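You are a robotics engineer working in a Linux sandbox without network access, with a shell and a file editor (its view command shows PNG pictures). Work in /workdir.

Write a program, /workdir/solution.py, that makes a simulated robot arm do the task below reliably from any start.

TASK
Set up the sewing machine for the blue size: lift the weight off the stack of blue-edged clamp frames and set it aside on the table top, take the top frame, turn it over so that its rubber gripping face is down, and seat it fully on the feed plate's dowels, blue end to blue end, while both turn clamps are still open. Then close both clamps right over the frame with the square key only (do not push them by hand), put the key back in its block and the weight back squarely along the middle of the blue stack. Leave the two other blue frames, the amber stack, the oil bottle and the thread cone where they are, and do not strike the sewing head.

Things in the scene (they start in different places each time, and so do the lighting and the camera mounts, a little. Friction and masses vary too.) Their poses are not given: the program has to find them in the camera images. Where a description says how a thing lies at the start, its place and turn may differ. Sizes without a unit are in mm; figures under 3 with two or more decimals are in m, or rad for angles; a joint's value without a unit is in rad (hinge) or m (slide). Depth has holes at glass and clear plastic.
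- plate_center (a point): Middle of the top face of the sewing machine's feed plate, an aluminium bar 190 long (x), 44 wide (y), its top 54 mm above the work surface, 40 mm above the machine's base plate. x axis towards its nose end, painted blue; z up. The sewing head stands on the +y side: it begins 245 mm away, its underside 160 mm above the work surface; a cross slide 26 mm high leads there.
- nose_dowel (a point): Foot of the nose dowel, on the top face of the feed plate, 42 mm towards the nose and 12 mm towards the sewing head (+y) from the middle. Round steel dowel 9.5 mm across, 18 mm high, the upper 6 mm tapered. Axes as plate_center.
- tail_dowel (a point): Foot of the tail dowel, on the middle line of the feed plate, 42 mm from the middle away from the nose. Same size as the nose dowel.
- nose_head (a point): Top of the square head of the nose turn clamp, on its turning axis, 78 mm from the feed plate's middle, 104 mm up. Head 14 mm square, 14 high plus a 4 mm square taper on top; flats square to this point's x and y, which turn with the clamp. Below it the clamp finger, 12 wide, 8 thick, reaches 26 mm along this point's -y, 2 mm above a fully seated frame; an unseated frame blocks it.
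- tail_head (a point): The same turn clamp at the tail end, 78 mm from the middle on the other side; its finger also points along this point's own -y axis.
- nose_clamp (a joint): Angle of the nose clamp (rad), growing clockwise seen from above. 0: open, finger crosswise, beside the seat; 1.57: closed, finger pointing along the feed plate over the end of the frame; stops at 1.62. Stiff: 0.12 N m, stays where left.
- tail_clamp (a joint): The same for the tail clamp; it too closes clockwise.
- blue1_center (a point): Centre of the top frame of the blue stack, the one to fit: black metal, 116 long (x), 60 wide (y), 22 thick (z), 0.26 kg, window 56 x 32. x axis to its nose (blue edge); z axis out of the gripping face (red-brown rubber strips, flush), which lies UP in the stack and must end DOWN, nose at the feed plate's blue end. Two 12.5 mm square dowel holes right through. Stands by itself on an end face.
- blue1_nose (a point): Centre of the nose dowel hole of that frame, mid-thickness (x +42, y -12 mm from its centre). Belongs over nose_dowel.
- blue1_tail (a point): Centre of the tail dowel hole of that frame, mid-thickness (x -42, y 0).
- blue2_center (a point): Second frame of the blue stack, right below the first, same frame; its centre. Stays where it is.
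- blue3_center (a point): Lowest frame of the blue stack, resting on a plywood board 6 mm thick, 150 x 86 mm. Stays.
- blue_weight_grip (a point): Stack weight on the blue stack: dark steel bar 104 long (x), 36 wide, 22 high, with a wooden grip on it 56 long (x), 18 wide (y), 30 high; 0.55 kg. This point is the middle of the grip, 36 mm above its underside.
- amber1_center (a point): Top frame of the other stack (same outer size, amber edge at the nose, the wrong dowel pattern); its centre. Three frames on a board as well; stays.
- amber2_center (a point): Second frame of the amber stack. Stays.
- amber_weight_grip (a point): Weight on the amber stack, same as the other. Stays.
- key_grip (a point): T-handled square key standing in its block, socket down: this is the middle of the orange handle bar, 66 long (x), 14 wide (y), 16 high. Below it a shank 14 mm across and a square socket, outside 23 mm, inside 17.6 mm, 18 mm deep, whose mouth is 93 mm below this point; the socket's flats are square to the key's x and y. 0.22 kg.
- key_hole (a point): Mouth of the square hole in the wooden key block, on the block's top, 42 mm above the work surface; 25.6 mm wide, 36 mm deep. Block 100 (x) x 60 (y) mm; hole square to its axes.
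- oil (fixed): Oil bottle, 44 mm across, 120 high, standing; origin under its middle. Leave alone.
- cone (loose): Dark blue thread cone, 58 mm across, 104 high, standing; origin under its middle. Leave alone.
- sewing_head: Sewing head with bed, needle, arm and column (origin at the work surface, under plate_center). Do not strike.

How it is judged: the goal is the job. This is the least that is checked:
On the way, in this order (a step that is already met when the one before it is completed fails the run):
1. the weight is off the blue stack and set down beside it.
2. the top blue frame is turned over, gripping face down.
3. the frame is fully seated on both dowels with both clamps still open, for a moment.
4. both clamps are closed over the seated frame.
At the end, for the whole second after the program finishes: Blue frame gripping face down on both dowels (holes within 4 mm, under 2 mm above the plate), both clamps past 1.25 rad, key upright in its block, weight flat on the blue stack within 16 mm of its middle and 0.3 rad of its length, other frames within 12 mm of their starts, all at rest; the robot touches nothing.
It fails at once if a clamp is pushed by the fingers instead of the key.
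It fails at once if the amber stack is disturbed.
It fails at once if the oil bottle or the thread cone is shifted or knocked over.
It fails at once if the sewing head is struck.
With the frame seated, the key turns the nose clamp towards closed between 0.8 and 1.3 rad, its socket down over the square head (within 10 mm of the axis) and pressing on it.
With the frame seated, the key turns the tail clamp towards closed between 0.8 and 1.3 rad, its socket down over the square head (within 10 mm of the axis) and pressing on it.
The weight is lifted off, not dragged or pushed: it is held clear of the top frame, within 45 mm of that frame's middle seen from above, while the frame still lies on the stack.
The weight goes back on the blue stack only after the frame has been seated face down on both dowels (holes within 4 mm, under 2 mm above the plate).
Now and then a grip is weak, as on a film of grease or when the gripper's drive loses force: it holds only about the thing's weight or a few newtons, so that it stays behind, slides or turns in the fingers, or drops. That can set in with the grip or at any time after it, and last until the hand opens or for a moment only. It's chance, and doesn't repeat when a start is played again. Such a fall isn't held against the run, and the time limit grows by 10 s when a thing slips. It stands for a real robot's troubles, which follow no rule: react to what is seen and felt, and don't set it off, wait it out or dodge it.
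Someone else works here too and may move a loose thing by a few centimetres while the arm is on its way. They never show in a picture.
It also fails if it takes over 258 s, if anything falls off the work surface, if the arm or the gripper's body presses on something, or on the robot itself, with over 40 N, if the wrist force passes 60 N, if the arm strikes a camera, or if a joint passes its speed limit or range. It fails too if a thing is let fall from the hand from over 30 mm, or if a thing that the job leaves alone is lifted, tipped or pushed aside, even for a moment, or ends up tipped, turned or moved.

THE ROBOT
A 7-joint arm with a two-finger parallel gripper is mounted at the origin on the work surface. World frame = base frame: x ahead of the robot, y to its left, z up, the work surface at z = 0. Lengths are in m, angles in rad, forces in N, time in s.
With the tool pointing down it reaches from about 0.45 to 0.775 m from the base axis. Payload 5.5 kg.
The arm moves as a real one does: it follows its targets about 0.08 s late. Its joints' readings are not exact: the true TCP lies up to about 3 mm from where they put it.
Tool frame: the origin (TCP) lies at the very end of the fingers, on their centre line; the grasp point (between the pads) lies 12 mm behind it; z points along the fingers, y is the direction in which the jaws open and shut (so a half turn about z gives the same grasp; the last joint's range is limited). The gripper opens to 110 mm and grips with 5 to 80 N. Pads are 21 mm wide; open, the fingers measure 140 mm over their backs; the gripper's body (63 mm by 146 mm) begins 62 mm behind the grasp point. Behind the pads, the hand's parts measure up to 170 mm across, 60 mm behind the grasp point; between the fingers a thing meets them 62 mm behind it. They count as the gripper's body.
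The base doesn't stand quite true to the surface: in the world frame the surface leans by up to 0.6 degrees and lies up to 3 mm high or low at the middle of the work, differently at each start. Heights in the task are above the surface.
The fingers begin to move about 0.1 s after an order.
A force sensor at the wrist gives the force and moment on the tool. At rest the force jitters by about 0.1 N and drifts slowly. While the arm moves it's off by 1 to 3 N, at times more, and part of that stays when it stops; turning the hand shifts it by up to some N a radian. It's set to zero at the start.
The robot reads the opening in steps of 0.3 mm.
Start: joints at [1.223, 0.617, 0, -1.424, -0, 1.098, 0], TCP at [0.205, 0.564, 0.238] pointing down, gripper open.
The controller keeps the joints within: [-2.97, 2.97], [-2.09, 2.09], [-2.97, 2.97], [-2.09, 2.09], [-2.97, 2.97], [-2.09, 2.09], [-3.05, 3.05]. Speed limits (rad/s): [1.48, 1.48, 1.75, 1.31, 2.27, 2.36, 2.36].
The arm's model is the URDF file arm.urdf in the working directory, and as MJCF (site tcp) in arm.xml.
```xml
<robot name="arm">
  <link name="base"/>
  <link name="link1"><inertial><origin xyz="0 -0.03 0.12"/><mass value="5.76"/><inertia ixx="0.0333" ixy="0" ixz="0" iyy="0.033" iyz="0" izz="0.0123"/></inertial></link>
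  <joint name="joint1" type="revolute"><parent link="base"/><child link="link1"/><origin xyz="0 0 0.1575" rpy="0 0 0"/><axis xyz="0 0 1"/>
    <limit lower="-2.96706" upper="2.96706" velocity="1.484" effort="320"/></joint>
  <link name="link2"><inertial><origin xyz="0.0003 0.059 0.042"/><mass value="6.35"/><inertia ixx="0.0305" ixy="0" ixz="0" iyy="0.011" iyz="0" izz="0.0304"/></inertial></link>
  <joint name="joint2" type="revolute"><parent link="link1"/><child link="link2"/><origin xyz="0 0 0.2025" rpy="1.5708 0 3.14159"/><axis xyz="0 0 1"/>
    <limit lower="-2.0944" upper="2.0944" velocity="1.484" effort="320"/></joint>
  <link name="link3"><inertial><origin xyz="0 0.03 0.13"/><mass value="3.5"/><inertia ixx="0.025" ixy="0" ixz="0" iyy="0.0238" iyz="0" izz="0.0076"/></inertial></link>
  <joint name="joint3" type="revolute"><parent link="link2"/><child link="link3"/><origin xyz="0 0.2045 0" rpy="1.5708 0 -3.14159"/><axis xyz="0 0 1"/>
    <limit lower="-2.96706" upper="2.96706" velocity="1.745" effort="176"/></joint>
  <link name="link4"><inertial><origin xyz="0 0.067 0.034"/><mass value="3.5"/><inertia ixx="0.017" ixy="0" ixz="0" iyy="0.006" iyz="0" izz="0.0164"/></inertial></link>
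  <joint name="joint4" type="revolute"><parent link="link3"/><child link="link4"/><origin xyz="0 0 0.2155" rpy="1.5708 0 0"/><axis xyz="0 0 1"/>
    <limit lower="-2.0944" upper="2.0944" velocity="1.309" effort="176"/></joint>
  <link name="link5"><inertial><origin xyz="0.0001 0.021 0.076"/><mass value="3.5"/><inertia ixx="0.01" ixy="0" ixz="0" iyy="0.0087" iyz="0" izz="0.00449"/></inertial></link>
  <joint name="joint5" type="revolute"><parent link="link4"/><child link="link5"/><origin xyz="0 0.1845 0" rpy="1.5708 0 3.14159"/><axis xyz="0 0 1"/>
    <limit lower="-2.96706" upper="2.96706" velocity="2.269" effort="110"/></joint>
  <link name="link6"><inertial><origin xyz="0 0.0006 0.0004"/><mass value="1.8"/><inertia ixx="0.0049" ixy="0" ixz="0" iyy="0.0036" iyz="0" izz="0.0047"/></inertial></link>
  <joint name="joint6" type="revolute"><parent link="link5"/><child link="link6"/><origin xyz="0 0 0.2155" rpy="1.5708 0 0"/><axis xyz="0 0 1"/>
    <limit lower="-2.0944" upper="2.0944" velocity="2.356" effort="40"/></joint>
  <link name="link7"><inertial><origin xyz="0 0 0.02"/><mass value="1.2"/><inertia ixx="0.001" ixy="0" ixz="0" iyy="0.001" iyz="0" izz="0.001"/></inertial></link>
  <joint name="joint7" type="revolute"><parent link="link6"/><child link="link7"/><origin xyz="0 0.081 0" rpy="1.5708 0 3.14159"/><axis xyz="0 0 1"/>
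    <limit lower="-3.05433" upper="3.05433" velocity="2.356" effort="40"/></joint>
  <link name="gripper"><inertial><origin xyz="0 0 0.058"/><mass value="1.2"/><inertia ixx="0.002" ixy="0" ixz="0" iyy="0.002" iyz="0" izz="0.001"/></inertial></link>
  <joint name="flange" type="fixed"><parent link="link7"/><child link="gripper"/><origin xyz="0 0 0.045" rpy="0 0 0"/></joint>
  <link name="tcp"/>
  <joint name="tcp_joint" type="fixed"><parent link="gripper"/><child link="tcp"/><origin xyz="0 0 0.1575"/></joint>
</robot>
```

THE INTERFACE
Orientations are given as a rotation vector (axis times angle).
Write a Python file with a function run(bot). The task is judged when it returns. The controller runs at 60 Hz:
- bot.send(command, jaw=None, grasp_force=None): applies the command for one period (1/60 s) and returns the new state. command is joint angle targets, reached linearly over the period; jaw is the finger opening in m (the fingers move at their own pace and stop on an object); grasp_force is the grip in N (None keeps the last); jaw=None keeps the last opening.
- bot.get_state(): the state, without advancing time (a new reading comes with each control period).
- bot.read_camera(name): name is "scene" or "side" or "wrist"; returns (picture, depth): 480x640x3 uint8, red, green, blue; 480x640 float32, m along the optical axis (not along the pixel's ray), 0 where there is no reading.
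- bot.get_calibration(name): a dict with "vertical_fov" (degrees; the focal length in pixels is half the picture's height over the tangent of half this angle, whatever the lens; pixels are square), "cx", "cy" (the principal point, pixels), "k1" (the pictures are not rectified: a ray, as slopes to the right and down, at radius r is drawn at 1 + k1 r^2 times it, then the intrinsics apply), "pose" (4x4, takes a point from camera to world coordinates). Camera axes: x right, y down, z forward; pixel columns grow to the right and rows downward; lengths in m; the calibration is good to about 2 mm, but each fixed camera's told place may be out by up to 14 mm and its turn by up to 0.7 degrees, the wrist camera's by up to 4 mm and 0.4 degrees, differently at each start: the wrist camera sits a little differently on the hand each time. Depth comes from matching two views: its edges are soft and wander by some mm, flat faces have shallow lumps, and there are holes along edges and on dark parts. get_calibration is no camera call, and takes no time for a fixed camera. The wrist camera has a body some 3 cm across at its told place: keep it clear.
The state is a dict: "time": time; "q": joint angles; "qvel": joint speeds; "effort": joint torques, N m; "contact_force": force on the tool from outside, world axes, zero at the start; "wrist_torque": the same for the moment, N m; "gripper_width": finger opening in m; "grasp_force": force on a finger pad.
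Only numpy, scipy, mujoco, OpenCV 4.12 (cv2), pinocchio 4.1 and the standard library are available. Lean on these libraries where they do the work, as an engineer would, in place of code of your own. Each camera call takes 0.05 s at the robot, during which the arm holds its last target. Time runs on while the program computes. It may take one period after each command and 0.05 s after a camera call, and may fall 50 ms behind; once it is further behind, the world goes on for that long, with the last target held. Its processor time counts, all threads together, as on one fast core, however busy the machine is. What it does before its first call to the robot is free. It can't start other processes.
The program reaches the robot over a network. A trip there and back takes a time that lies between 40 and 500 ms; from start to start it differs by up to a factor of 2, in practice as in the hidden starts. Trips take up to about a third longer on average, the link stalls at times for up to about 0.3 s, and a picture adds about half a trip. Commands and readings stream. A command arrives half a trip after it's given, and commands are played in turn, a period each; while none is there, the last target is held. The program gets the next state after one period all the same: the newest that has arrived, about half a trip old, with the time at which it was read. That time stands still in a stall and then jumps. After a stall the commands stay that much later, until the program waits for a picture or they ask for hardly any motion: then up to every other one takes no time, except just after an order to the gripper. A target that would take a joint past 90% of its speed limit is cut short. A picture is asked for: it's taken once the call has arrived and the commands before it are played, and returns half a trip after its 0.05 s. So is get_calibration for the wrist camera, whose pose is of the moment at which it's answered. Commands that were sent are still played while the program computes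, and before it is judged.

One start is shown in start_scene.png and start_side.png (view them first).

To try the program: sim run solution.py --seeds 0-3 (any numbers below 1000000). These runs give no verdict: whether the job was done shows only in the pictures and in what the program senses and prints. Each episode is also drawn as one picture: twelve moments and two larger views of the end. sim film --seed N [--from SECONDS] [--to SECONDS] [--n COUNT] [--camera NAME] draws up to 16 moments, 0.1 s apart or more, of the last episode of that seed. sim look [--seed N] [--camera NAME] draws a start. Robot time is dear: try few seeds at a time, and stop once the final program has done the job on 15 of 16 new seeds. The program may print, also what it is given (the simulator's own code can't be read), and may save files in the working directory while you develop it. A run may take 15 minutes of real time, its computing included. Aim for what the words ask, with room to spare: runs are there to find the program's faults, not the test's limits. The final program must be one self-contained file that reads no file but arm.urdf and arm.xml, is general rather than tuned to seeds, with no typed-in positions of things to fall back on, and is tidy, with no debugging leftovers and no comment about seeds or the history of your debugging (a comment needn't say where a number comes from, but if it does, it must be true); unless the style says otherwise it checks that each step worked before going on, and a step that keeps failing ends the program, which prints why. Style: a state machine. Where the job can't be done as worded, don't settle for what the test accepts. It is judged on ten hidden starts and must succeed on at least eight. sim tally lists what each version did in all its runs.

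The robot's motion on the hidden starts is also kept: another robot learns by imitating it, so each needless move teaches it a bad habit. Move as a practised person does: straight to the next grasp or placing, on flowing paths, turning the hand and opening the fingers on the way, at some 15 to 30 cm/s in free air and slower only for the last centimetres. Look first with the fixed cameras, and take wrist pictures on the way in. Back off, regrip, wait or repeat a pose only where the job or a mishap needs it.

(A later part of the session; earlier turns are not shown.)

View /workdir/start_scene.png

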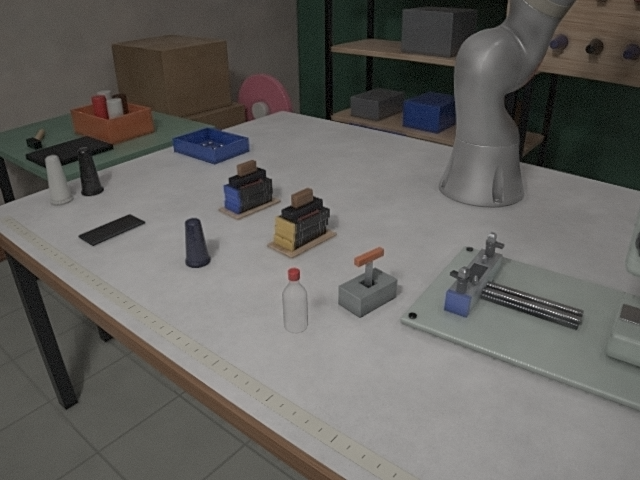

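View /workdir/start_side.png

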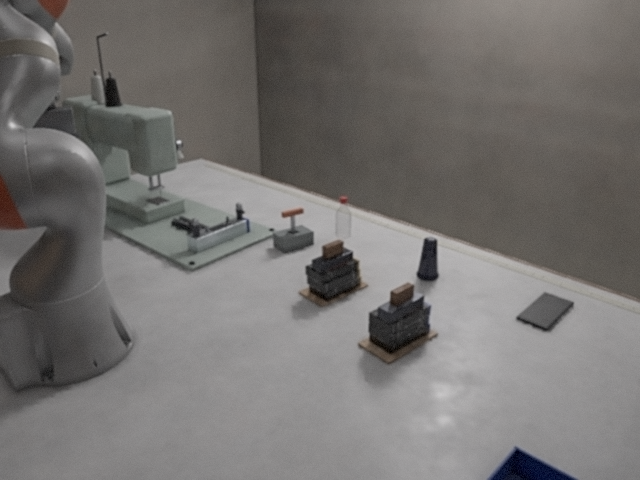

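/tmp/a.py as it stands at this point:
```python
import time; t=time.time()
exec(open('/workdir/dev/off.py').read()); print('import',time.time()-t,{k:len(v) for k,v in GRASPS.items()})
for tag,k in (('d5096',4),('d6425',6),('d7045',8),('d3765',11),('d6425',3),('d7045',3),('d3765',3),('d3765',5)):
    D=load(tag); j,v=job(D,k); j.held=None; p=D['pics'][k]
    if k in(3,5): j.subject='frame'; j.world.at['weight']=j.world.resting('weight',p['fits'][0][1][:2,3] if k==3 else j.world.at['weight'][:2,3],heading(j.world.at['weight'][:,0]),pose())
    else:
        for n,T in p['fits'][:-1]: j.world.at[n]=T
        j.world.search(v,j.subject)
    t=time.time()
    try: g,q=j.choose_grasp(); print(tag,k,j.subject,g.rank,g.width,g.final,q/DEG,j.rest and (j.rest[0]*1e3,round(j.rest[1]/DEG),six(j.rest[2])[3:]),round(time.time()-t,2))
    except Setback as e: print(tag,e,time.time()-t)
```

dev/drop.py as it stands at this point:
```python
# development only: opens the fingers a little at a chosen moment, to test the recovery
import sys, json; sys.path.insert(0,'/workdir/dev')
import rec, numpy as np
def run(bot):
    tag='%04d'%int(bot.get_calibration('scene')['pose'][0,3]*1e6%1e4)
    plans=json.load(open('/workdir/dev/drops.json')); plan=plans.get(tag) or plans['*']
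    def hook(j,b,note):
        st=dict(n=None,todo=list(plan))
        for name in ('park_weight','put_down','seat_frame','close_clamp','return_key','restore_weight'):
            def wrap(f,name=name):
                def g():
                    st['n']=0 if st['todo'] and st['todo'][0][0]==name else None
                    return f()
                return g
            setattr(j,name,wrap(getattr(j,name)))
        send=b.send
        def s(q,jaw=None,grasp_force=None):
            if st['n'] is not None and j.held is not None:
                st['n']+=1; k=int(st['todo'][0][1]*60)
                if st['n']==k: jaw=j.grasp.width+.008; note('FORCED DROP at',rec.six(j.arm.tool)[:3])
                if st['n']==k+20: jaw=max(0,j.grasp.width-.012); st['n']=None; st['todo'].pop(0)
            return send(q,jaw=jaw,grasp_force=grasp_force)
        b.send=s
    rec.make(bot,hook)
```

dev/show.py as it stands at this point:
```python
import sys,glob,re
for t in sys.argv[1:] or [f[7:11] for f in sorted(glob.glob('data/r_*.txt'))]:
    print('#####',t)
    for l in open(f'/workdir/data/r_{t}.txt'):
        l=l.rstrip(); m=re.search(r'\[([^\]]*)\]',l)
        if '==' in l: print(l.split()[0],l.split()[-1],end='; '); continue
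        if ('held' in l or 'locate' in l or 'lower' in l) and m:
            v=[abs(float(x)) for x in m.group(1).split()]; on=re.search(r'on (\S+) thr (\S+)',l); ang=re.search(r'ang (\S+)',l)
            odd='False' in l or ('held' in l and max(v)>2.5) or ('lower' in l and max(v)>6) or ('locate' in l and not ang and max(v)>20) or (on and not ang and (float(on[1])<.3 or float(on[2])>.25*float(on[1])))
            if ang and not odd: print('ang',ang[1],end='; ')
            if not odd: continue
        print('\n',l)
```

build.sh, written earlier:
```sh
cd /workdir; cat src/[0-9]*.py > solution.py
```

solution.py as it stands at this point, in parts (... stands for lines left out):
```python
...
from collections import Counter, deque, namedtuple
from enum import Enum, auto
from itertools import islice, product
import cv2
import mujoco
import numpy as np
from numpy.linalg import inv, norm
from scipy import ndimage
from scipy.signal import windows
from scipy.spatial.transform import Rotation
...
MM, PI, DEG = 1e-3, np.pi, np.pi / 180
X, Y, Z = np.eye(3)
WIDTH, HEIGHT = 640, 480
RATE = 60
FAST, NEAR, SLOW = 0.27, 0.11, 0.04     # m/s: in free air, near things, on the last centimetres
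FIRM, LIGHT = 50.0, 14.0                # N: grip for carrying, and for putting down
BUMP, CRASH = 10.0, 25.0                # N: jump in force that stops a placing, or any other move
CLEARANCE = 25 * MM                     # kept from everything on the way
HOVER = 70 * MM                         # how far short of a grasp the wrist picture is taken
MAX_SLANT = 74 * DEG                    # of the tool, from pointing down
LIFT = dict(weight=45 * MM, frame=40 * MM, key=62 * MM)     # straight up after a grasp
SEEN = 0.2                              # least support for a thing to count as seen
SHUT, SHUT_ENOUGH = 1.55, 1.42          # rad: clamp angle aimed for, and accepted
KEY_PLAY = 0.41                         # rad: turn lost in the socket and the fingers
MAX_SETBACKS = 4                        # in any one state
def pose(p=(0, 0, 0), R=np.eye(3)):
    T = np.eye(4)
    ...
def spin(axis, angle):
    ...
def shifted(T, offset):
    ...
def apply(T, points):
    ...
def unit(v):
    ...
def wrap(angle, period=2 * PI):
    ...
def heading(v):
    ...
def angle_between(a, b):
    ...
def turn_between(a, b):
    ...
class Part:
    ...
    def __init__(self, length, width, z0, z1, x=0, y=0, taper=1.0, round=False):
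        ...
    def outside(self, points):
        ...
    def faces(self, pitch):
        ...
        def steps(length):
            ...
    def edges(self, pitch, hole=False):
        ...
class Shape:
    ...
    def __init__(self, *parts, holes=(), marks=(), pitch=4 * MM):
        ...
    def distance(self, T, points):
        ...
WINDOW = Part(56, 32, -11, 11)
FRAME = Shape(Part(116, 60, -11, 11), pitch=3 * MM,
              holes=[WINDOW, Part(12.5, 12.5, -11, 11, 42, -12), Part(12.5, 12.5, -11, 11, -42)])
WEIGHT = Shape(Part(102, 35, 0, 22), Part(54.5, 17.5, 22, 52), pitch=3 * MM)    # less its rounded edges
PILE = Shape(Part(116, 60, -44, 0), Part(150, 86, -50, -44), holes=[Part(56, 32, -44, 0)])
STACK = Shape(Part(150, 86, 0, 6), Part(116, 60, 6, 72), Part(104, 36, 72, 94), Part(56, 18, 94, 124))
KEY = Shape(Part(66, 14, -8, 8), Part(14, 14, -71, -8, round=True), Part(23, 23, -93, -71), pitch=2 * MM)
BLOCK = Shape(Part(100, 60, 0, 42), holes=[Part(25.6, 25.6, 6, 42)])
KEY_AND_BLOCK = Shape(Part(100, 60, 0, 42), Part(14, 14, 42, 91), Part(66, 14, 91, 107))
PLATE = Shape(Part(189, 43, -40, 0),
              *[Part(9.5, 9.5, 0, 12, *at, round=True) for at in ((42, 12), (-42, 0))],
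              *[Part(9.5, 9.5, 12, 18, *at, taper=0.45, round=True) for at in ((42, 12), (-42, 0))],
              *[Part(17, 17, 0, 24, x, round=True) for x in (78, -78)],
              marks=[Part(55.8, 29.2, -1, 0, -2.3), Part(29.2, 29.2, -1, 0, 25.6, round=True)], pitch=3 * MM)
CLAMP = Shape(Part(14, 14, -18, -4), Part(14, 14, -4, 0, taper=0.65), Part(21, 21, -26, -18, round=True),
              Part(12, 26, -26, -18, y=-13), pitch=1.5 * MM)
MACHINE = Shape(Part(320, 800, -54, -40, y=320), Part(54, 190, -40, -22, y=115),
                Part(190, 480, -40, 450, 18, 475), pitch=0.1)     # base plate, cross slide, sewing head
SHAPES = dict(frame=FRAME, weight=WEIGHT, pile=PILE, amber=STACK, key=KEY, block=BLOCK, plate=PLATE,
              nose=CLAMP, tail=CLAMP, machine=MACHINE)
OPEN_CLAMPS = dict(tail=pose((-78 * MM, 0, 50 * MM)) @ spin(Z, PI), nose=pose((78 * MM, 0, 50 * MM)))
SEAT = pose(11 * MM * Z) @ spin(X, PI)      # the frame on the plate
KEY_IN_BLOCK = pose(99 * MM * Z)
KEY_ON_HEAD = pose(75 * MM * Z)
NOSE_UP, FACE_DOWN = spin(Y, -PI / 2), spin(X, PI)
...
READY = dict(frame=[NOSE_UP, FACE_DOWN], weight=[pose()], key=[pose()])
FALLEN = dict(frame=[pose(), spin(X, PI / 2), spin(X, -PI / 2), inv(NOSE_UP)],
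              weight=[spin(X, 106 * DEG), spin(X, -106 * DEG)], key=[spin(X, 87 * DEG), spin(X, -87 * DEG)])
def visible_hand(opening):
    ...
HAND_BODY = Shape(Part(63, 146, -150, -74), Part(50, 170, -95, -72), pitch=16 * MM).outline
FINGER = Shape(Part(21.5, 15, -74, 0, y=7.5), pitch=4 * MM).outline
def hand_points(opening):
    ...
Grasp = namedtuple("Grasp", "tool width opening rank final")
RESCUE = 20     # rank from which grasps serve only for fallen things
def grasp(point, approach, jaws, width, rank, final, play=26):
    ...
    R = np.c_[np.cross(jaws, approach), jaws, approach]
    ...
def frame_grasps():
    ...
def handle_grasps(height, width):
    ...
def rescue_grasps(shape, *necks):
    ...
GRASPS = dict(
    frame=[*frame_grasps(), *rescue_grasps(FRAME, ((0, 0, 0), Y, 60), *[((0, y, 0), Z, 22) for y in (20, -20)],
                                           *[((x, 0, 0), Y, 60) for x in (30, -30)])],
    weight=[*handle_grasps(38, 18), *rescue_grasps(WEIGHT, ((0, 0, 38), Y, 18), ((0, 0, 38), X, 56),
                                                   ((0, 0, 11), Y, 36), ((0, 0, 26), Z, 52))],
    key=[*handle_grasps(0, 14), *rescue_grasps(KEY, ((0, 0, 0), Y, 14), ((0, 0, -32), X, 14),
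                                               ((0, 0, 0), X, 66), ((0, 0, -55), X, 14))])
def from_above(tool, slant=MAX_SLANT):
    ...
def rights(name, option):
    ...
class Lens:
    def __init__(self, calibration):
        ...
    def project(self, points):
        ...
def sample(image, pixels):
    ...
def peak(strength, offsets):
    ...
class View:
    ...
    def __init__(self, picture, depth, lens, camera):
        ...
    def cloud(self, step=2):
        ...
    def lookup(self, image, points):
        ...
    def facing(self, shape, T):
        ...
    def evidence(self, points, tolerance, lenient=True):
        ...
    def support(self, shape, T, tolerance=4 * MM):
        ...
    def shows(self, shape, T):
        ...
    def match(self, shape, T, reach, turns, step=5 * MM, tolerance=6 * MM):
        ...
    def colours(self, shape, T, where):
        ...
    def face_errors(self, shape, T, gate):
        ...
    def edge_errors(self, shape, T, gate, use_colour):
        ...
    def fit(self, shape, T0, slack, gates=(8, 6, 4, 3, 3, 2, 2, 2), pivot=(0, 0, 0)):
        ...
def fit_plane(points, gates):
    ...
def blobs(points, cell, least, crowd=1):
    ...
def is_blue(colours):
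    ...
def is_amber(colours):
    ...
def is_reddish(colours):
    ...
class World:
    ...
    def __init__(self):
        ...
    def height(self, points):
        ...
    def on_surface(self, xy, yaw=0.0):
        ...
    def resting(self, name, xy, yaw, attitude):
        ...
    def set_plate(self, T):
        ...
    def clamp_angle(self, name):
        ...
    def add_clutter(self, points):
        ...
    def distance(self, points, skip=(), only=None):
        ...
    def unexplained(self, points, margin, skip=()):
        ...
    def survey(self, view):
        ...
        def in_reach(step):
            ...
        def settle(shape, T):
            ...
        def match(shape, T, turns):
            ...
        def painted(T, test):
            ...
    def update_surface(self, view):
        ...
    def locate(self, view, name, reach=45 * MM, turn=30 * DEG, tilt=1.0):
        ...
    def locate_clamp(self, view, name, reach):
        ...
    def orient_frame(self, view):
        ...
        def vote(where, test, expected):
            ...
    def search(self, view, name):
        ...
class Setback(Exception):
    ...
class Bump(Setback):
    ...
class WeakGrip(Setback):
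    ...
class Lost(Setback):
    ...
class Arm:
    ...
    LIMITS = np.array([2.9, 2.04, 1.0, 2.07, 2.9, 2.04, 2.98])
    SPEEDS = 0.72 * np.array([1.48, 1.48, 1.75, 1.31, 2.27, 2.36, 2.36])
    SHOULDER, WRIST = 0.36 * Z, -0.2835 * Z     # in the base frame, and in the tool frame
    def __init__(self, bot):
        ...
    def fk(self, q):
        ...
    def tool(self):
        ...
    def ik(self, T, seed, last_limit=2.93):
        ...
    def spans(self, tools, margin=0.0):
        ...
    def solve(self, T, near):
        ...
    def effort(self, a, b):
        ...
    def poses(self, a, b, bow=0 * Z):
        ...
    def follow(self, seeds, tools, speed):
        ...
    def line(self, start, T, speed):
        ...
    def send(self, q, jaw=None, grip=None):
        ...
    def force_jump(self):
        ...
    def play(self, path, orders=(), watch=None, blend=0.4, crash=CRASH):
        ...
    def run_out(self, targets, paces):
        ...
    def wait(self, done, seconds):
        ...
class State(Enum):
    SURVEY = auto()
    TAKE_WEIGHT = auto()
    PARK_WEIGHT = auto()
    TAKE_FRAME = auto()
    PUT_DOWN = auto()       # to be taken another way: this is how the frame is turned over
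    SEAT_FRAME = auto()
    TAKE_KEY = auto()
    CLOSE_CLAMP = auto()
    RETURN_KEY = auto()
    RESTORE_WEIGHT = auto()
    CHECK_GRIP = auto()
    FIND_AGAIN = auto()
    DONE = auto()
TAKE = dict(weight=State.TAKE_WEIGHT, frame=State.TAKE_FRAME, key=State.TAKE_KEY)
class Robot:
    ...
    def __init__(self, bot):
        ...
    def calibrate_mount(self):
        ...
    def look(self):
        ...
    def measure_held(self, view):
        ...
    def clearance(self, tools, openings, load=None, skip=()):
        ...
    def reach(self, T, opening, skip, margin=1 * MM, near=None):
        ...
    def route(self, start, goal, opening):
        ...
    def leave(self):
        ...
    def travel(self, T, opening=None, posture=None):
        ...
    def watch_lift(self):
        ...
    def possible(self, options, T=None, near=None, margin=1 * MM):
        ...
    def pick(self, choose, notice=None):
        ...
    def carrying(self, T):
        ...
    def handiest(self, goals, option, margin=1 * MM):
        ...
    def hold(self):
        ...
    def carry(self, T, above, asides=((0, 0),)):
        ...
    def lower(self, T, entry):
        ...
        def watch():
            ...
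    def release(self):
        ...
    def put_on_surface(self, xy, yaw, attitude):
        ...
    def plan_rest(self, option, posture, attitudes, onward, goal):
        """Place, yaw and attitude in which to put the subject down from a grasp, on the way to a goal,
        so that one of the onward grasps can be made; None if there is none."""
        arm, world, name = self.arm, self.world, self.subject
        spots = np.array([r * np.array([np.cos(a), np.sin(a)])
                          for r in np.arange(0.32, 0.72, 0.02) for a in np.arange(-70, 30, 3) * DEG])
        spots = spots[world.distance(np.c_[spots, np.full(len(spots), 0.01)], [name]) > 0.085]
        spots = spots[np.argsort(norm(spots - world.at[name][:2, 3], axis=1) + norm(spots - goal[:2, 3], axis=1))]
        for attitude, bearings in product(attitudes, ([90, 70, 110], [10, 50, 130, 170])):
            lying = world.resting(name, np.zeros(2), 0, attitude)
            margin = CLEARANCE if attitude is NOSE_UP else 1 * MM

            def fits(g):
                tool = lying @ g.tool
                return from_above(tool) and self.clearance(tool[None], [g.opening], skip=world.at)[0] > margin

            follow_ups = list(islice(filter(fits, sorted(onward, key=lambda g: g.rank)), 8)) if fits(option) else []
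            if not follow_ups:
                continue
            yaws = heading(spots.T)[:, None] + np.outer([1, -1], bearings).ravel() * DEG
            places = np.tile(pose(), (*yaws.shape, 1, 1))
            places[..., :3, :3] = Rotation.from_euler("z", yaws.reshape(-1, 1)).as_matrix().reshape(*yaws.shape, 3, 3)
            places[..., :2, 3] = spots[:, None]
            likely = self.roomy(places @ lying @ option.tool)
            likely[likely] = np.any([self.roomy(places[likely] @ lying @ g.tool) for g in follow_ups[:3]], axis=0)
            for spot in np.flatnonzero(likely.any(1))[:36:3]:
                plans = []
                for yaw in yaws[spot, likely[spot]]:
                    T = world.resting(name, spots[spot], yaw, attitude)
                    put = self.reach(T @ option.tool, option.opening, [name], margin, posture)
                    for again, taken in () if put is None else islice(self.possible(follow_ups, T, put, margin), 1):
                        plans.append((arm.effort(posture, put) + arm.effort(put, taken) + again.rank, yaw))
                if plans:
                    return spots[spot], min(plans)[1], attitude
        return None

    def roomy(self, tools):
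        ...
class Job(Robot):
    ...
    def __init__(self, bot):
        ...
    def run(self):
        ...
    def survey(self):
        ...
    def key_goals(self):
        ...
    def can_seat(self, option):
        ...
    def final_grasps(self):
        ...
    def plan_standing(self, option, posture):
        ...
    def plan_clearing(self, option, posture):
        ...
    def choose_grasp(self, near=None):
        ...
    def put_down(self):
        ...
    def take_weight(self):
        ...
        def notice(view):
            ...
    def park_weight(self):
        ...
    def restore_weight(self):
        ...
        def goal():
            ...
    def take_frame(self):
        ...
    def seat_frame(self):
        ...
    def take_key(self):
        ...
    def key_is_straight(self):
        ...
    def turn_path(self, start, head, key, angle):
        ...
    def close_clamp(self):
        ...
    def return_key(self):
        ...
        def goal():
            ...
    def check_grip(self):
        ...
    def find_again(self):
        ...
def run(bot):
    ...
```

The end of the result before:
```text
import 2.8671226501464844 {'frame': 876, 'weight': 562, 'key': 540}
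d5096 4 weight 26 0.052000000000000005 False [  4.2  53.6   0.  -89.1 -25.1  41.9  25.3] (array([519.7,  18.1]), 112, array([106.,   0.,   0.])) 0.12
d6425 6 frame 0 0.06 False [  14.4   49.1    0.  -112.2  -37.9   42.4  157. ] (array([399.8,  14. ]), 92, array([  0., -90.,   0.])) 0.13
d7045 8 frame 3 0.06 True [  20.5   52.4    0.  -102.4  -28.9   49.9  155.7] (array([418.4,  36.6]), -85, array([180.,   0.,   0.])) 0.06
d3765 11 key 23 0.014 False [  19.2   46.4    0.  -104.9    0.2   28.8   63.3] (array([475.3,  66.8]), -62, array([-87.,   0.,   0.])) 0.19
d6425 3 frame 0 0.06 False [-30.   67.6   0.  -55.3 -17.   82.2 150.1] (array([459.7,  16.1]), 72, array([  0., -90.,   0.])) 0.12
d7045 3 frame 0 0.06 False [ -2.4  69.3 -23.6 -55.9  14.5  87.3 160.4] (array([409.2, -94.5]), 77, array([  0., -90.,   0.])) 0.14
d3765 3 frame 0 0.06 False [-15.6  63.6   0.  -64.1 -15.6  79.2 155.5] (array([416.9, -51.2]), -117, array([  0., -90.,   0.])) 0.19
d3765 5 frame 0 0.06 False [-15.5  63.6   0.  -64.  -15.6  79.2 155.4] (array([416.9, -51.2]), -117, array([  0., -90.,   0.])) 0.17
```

```bash
cd /workdir; python3 - <<'E'
exec(open('/workdir/dev/ed.py').read())
sub('60','''        for attitude, bearings in product(attitudes, ([90, 70, 110], [10, 50, 130, 170])):
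''','''        ahead = (goal - world.at[name])[:2, 3]
        for attitude, handy in product(attitudes, (True, False)):
''')
sub('60','''            yaws = heading(spots.T)[:, None] + np.outer([1, -1], bearings).ravel() * DEG
''','''            bearings = [90, 70, 110] if handy else [10, 50, 90, 130, 170]
            yaws = heading(spots.T)[:, None] + np.outer([1, -1], bearings).ravel() * DEG
''')
sub('60','''            likely = self.roomy(places @ lying @ option.tool)
''','''            tools = places @ lying @ option.tool
            likely = self.roomy(tools) & ((tools[..., :2, 2] @ ahead >= 0) | (not handy))
''')
sub('60','''so that one of the onward grasps can be made; None if there is none."""''','''so that one of the onward grasps can be made; None if there is none. Handiest is to reach in
        sideways with the fingers pointing ahead, and to take the thing again from the far side."""''')
E
bash dev/build.sh; OMP_NUM_THREADS=1 python3 /tmp/a.py; echo '{"5096":[["park_weight",0.9]],"6425":[["put_down",1.0],["return_key",1.2]],"7045":[["seat_frame",1.7]],"3765":[["close_clamp",1.3]]}' > dev/drops.json; rm data/r_*; sim run dev/drop.py --seeds 6-9; python3 dev/show.py
```

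```text
import 2.072303533554077 {'frame': 876, 'weight': 562, 'key': 540}
d5096 4 weight 26 0.052000000000000005 False [  4.2  53.6   0.  -89.1 -25.1  41.9  25.3] (array([519.7,  18.1]), 112, array([106.,   0.,   0.])) 0.14
d6425 6 frame 0 0.06 False [  14.4   49.1    0.  -112.2  -37.9   42.4  157. ] (array([399.8,  14. ]), 92, array([  0., -90.,   0.])) 0.11
d7045 8 frame 3 0.06 True [  20.5   52.4    0.  -102.4  -28.9   49.9  155.7] (array([418.4,  36.6]), 95, array([180.,   0.,   0.])) 0.06
d3765 11 key 23 0.014 False [  19.2   46.4    0.  -104.9    0.2   28.8   63.3] (array([475.3,  66.8]), -62, array([-87.,   0.,   0.])) 0.17
d6425 3 frame 0 0.06 False [-30.   67.6   0.  -55.3 -17.   82.2 150.1] (array([439.9,  -7.7]), 69, array([  0., -90.,   0.])) 0.11
d7045 3 frame 0 0.06 False [ -2.4  69.3 -23.6 -55.9  14.5  87.3 160.4] (array([409.2, -94.5]), 77, array([  0., -90.,   0.])) 0.11
d3765 3 frame 0 0.06 False [-15.6  63.6   0.  -64.1 -15.6  79.2 155.5] (array([389.7, -90. ]), 77, array([  0., -90.,   0.])) 0.15
d3765 5 frame 0 0.06 False [-15.5  63.6   0.  -64.  -15.6  79.2 155.4] (array([389.7, -90. ]), 77, array([  0., -90.,   0.])) 0.15
seed 6: ran (77.78 s, 1.7 s of it while the program computed)
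  peaks (forces smoothed over 0.04 s; joint_speed as a share of its limit): {'wrist_N': 29.05, 'joint_speed': 0.72}
  printed:
    8.5 s, PARK_WEIGHT: it slipped out of the fingers
    14.6 s, PARK_WEIGHT: the grip on the weight is weak
    The frame is seated and clamped; key and weight are back.
    tag 5096
seed 7: ran (65.23 s, 1.35 s of it while the program computed)
  peaks (forces smoothed over 0.04 s; joint_speed as a share of its limit): {'wrist_N': 27.17, 'joint_speed': 0.72}
  printed:
    15.3 s, PUT_DOWN: it slipped out of the fingers
    51.9 s, RETURN_KEY: it slipped out of the fingers
    60.8 s, RETURN_KEY: the key block is not in sight
    61.9 s, RETURN_KEY: the key block is not in sight
    62.7 s, RETURN_KEY: the key block is not in sight
    63.5 s, RETURN_KEY: the key block is not in sight
    Giving up: RETURN_KEY keeps failing.
    tag 6425
seed 8: ran (30.55 s, 1.81 s of it while the program computed)
  peaks (forces smoothed over 0.04 s; joint_speed as a share of its limit): {'wrist_N': 7.82, 'joint_speed': 0.72}
  printed:
    23.8 s, SEAT_FRAME: the frame cannot be made out in the hand
    24.5 s, SEAT_FRAME: it slipped out of the fingers
    26.5 s, TAKE_FRAME: the frame lies where it cannot be grasped
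    27.2 s, TAKE_FRAME: the frame lies where it cannot be grasped
    27.7 s, TAKE_FRAME: the frame lies where it cannot be grasped
    28.2 s, TAKE_FRAME: the frame lies where it cannot be grasped
    28.7 s, TAKE_FRAME: the frame lies where it cannot be grasped
    Giving up: TAKE_FRAME keeps failing.
    tag 7045
seed 9: stopped at 80.63 s: the program stopped with an error, or used up its computing time (80.63 s, 1.55 s of it while the program computed)
  peaks (forces smoothed over 0.04 s; joint_speed as a share of its limit): {'wrist_N': 17.47, 'joint_speed': 0.72}
  printed:
    Traceback (most recent call last):
      File "/workdir/dev/drop.py", line 24, in run
        rec.make(bot,hook)
        ~~~~~~~~^^^^^^^^^^
      File "/workdir/dev/rec.py", line 60, in make
        pickle.dump(dict(log=b.log,pics=b.pics,lens=(j.lens.focal,j.lens.centre,j.lens.k1),mount=j.mount),open(f'/workdir/data/r_{tag}.pkl','wb'))
        ~~~~~~~~~~~^^^^^^^^^^^^^^^^^^^^^^^^^^^^^^^^^^^^^^^^^^^^^^^^^^^^^^^^^^^^^^^^^^^^^^^^^^^^^^^^^^^^^^^^^^^^^^^^^^^^^^^^^^^^^^^^^^^^^^^^^^^^^^^
    OSError: [Errno 27] File too large
    20.8 s, SEAT_FRAME: the grip on the frame is weak
    34.5 s, CLOSE_CLAMP: it slipped out of the fingers
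    46.2 s, TAKE_KEY: it is not where it was
    The frame is seated and clamped; key and weight are back.
    tag 3765
seed 6 drawn, picture: /workdir/pics/film_37_6.png
seed 7 drawn, picture: /workdir/pics/film_37_7.png
seed 8 drawn, picture: /workdir/pics/film_37_8.png
seed 9 drawn, picture: /workdir/pics/film_37_9.png
4 run
##### 3765
0.0 SURVEY; 0.0 TAKE_WEIGHT; 6.2 PARK_WEIGHT; 9.1 TAKE_FRAME; 
    9.1    choose_grasp 100ms
12.7 PUT_DOWN; 16.4 TAKE_FRAME; 20.4 SEAT_FRAME; 20.8 CHECK_GRIP; 
   20.9   held [-7.7  0.1 -0.4 -0.1 -0.2  0. ] on 0.69 thr 0.00 20ms
21.4 TAKE_FRAME; 24.0 SEAT_FRAME; 28.7 TAKE_KEY; 32.5 CLOSE_CLAMP; 
   33.7 FORCED DROP at [581.2 115.  173.4]
34.5 FIND_AGAIN; 
   34.9   locate key False [0. 0. 0. 0. 0. 0.] on 0.00 thr 0.01 24ms

   37.6   locate pile False [0. 0. 0. 0. 0. 0.] on 0.00 thr 0.00 22ms

   37.6   locate amber False [-0.  0.  0.  0.  0.  0.] on 0.00 thr 0.00 20ms

   37.6   locate key True [442.1 162.4  20.2  56.4 -76.8 -86.7] on 0.90 thr 0.00 192ms
37.6 TAKE_KEY; 
   37.6    choose_grasp 132ms

   39.3   locate block False [0. 0. 0. 0. 0. 0.] on 0.00 thr 0.00 36ms
40.9 PUT_DOWN; 44.7 TAKE_KEY; 
   46.2   locate block False [0. 0. 0. 0. 0. 0.] on 0.00 thr 0.00 41ms

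   46.2   locate key False [ 0.  0. -0.  0.  0.  0.] on 0.31 thr 0.33 52ms
46.2 FIND_AGAIN; 46.5 TAKE_KEY; 
   47.4   locate block False [0. 0. 0. 0. 0. 0.] on 0.00 thr 0.00 36ms
49.1 RETURN_KEY; 
   53.3   lower dF max [ 1.3  1.5 12.1] end [ 1.3  1.1 12.1]

   53.6   locate key True [-0.2 -0.1  0.4  0.  -0.4  0.8] on 0.27 thr 0.00 32ms
53.6 TAKE_KEY; 57.1 CLOSE_CLAMP; ang 0.12; ang 1.55; 63.1 CLOSE_CLAMP; ang 0.10; ang 1.53; 68.8 RETURN_KEY; 73.0 TAKE_WEIGHT; 76.7 RESTORE_WEIGHT; 
 low grip: [(20.6, 21), (20.7, 20), (20.8, 20), (20.9, 20)]
##### 5096
0.0 SURVEY; 0.0 TAKE_WEIGHT; 6.7 PARK_WEIGHT; 
    7.6 FORCED DROP at [ 595.3 -152.6  136.9]
8.5 FIND_AGAIN; 
    8.9   locate weight False [0. 0. 0. 0. 0. 0.] on 0.00 thr 0.00 20ms

   10.5   locate plate False [0. 0. 0. 0. 0. 0.] on 0.05 thr 0.01 28ms

   10.5   locate weight True [ 564.9  -55.8   26.1 -106.6   -3.7    3. ] on 0.84 thr 0.00 240ms
10.5 TAKE_WEIGHT; 
   12.4   locate amber False [-0. -0. -0.  0.  0.  0.] on 0.01 thr 0.00 52ms
14.4 PARK_WEIGHT; 14.6 CHECK_GRIP; 15.6 TAKE_WEIGHT; 
   16.6   locate amber False [-0. -0. -0.  0.  0.  0.] on 0.01 thr 0.00 44ms
18.5 PARK_WEIGHT; 22.9 TAKE_FRAME; 
   22.9    choose_grasp 442ms

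   22.9    route 120ms
28.0 PUT_DOWN; 31.4 TAKE_FRAME; 
   31.4    choose_grasp 93ms
34.3 PUT_DOWN; 38.1 TAKE_FRAME; 42.4 SEAT_FRAME; 47.2 TAKE_KEY; 52.0 CLOSE_CLAMP; 
   54.5   held [-0.9  0.2 -5.9  0.1 -0.3  0.1] on 0.45 thr 0.00 20ms
ang 0.25; 
   56.3   lower dF max [ 1.7  1.6 32.5] end [ 0.4 -1.  30.6]
ang 1.60; 58.4 CLOSE_CLAMP; ang 0.09; ang 1.52; 63.8 RETURN_KEY; 68.2 TAKE_WEIGHT; 
   70.1   locate pile False [0. 0. 0. 0. 0. 0.] on 0.26 thr 0.08 32ms
71.9 RESTORE_WEIGHT; 
 low grip: [(14.5, 37), (14.6, 15), (53.5, 28), (53.6, 15)]
##### 6425
0.0 SURVEY; 0.0 TAKE_WEIGHT; 7.1 PARK_WEIGHT; 10.1 TAKE_FRAME; 
   10.1    choose_grasp 92ms
13.4 PUT_DOWN; 
   14.4 FORCED DROP at [ 441.8 -289.2  110.3]
15.3 FIND_AGAIN; 
   15.8   locate frame False [0. 0. 0. 0. 0. 0.] on 0.00 thr 0.00 56ms

   18.0   locate amber False [ 0.  0. -0.  0.  0.  0.] on 0.38 thr 0.02 20ms

   18.0   locate block False [ 0. -0.  0.  0.  0.  0.] on 0.04 thr 0.10 12ms

   18.0   locate plate False [0. 0. 0. 0. 0. 0.] on 0.11 thr 0.00 24ms

   18.0   locate frame True [ 419.2 -208.8   14.7   -2.2   -3.1   39.3] on 0.92 thr 0.00 127ms
18.0 TAKE_FRAME; 
   18.0    choose_grasp 116ms
21.3 PUT_DOWN; 25.2 TAKE_FRAME; 29.4 SEAT_FRAME; 33.9 TAKE_KEY; 38.1 CLOSE_CLAMP; 
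   40.4   held [-0.   0.1 -7.1 -0.1 -0.6 -0.1] on 0.43 thr 0.00 24ms
ang 0.19; ang 1.53; 44.3 CLOSE_CLAMP; ang 0.14; 
   47.6   lower dF max [ 2.6  1.7 29.9] end [-0.1 -1.7 28.8]
ang 1.51; 49.8 RETURN_KEY; 
   51.0 FORCED DROP at [640.2  99.8 187. ]
51.9 FIND_AGAIN; 
   52.3   locate key False [ 0. -0.  0.  0.  0.  0.] on 0.00 thr 0.00 26ms

   54.3   locate pile False [-0. -0.  0.  0.  0.  0.] on 0.14 thr 0.00 24ms

   54.3   locate key True [607.5 -31.8   9.7  93.2 -14.2 -13. ] on 0.88 thr 0.00 188ms
54.3 TAKE_KEY; 57.8 RETURN_KEY; 
   60.8   locate block False [0. 0. 0. 0. 0. 0.] on 0.11 thr 0.00 44ms
60.8 RETURN_KEY; 
   61.9   locate block False [0. 0. 0. 0. 0. 0.] on 0.12 thr 0.00 28ms
61.9 RETURN_KEY; 
   62.7   locate block False [0. 0. 0. 0. 0. 0.] on 0.12 thr 0.00 40ms
62.7 RETURN_KEY; 
   63.5   locate block False [0. 0. 0. 0. 0. 0.] on 0.12 thr 0.00 24ms

 low grip: [(38.9, 24), (39.0, 16)]
##### 7045
0.0 SURVEY; 0.0 TAKE_WEIGHT; 
    4.6   locate amber True [-1.8  0.   2.3  0.   0.1 -1.5] on 0.24 thr 0.00 44ms
6.6 PARK_WEIGHT; 9.5 TAKE_FRAME; 
    9.5    choose_grasp 103ms
13.1 PUT_DOWN; 17.0 TAKE_FRAME; 21.4 SEAT_FRAME; 
   23.0 FORCED DROP at [460.2  75.8 113.2]
23.8 SEAT_FRAME; 24.5 FIND_AGAIN; 
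   24.9   locate frame False [-0.  0.  0.  0.  0.  0.] on 0.05 thr 0.25 24ms

   26.5   locate amber False [ 0. -0.  0.  0.  0.  0.] on 0.00 thr 0.00 20ms

   26.5   locate frame True [ 499.4  108.    11.6 -178.9  -19.    -0.2] on 0.96 thr 0.00 132ms
26.5 TAKE_FRAME; 26.5 FIND_AGAIN; 27.2 TAKE_FRAME; 27.2 FIND_AGAIN; 27.7 TAKE_FRAME; 27.7 FIND_AGAIN; 28.2 TAKE_FRAME; 28.2 FIND_AGAIN; 28.7 TAKE_FRAME; 
 low grip: []
```

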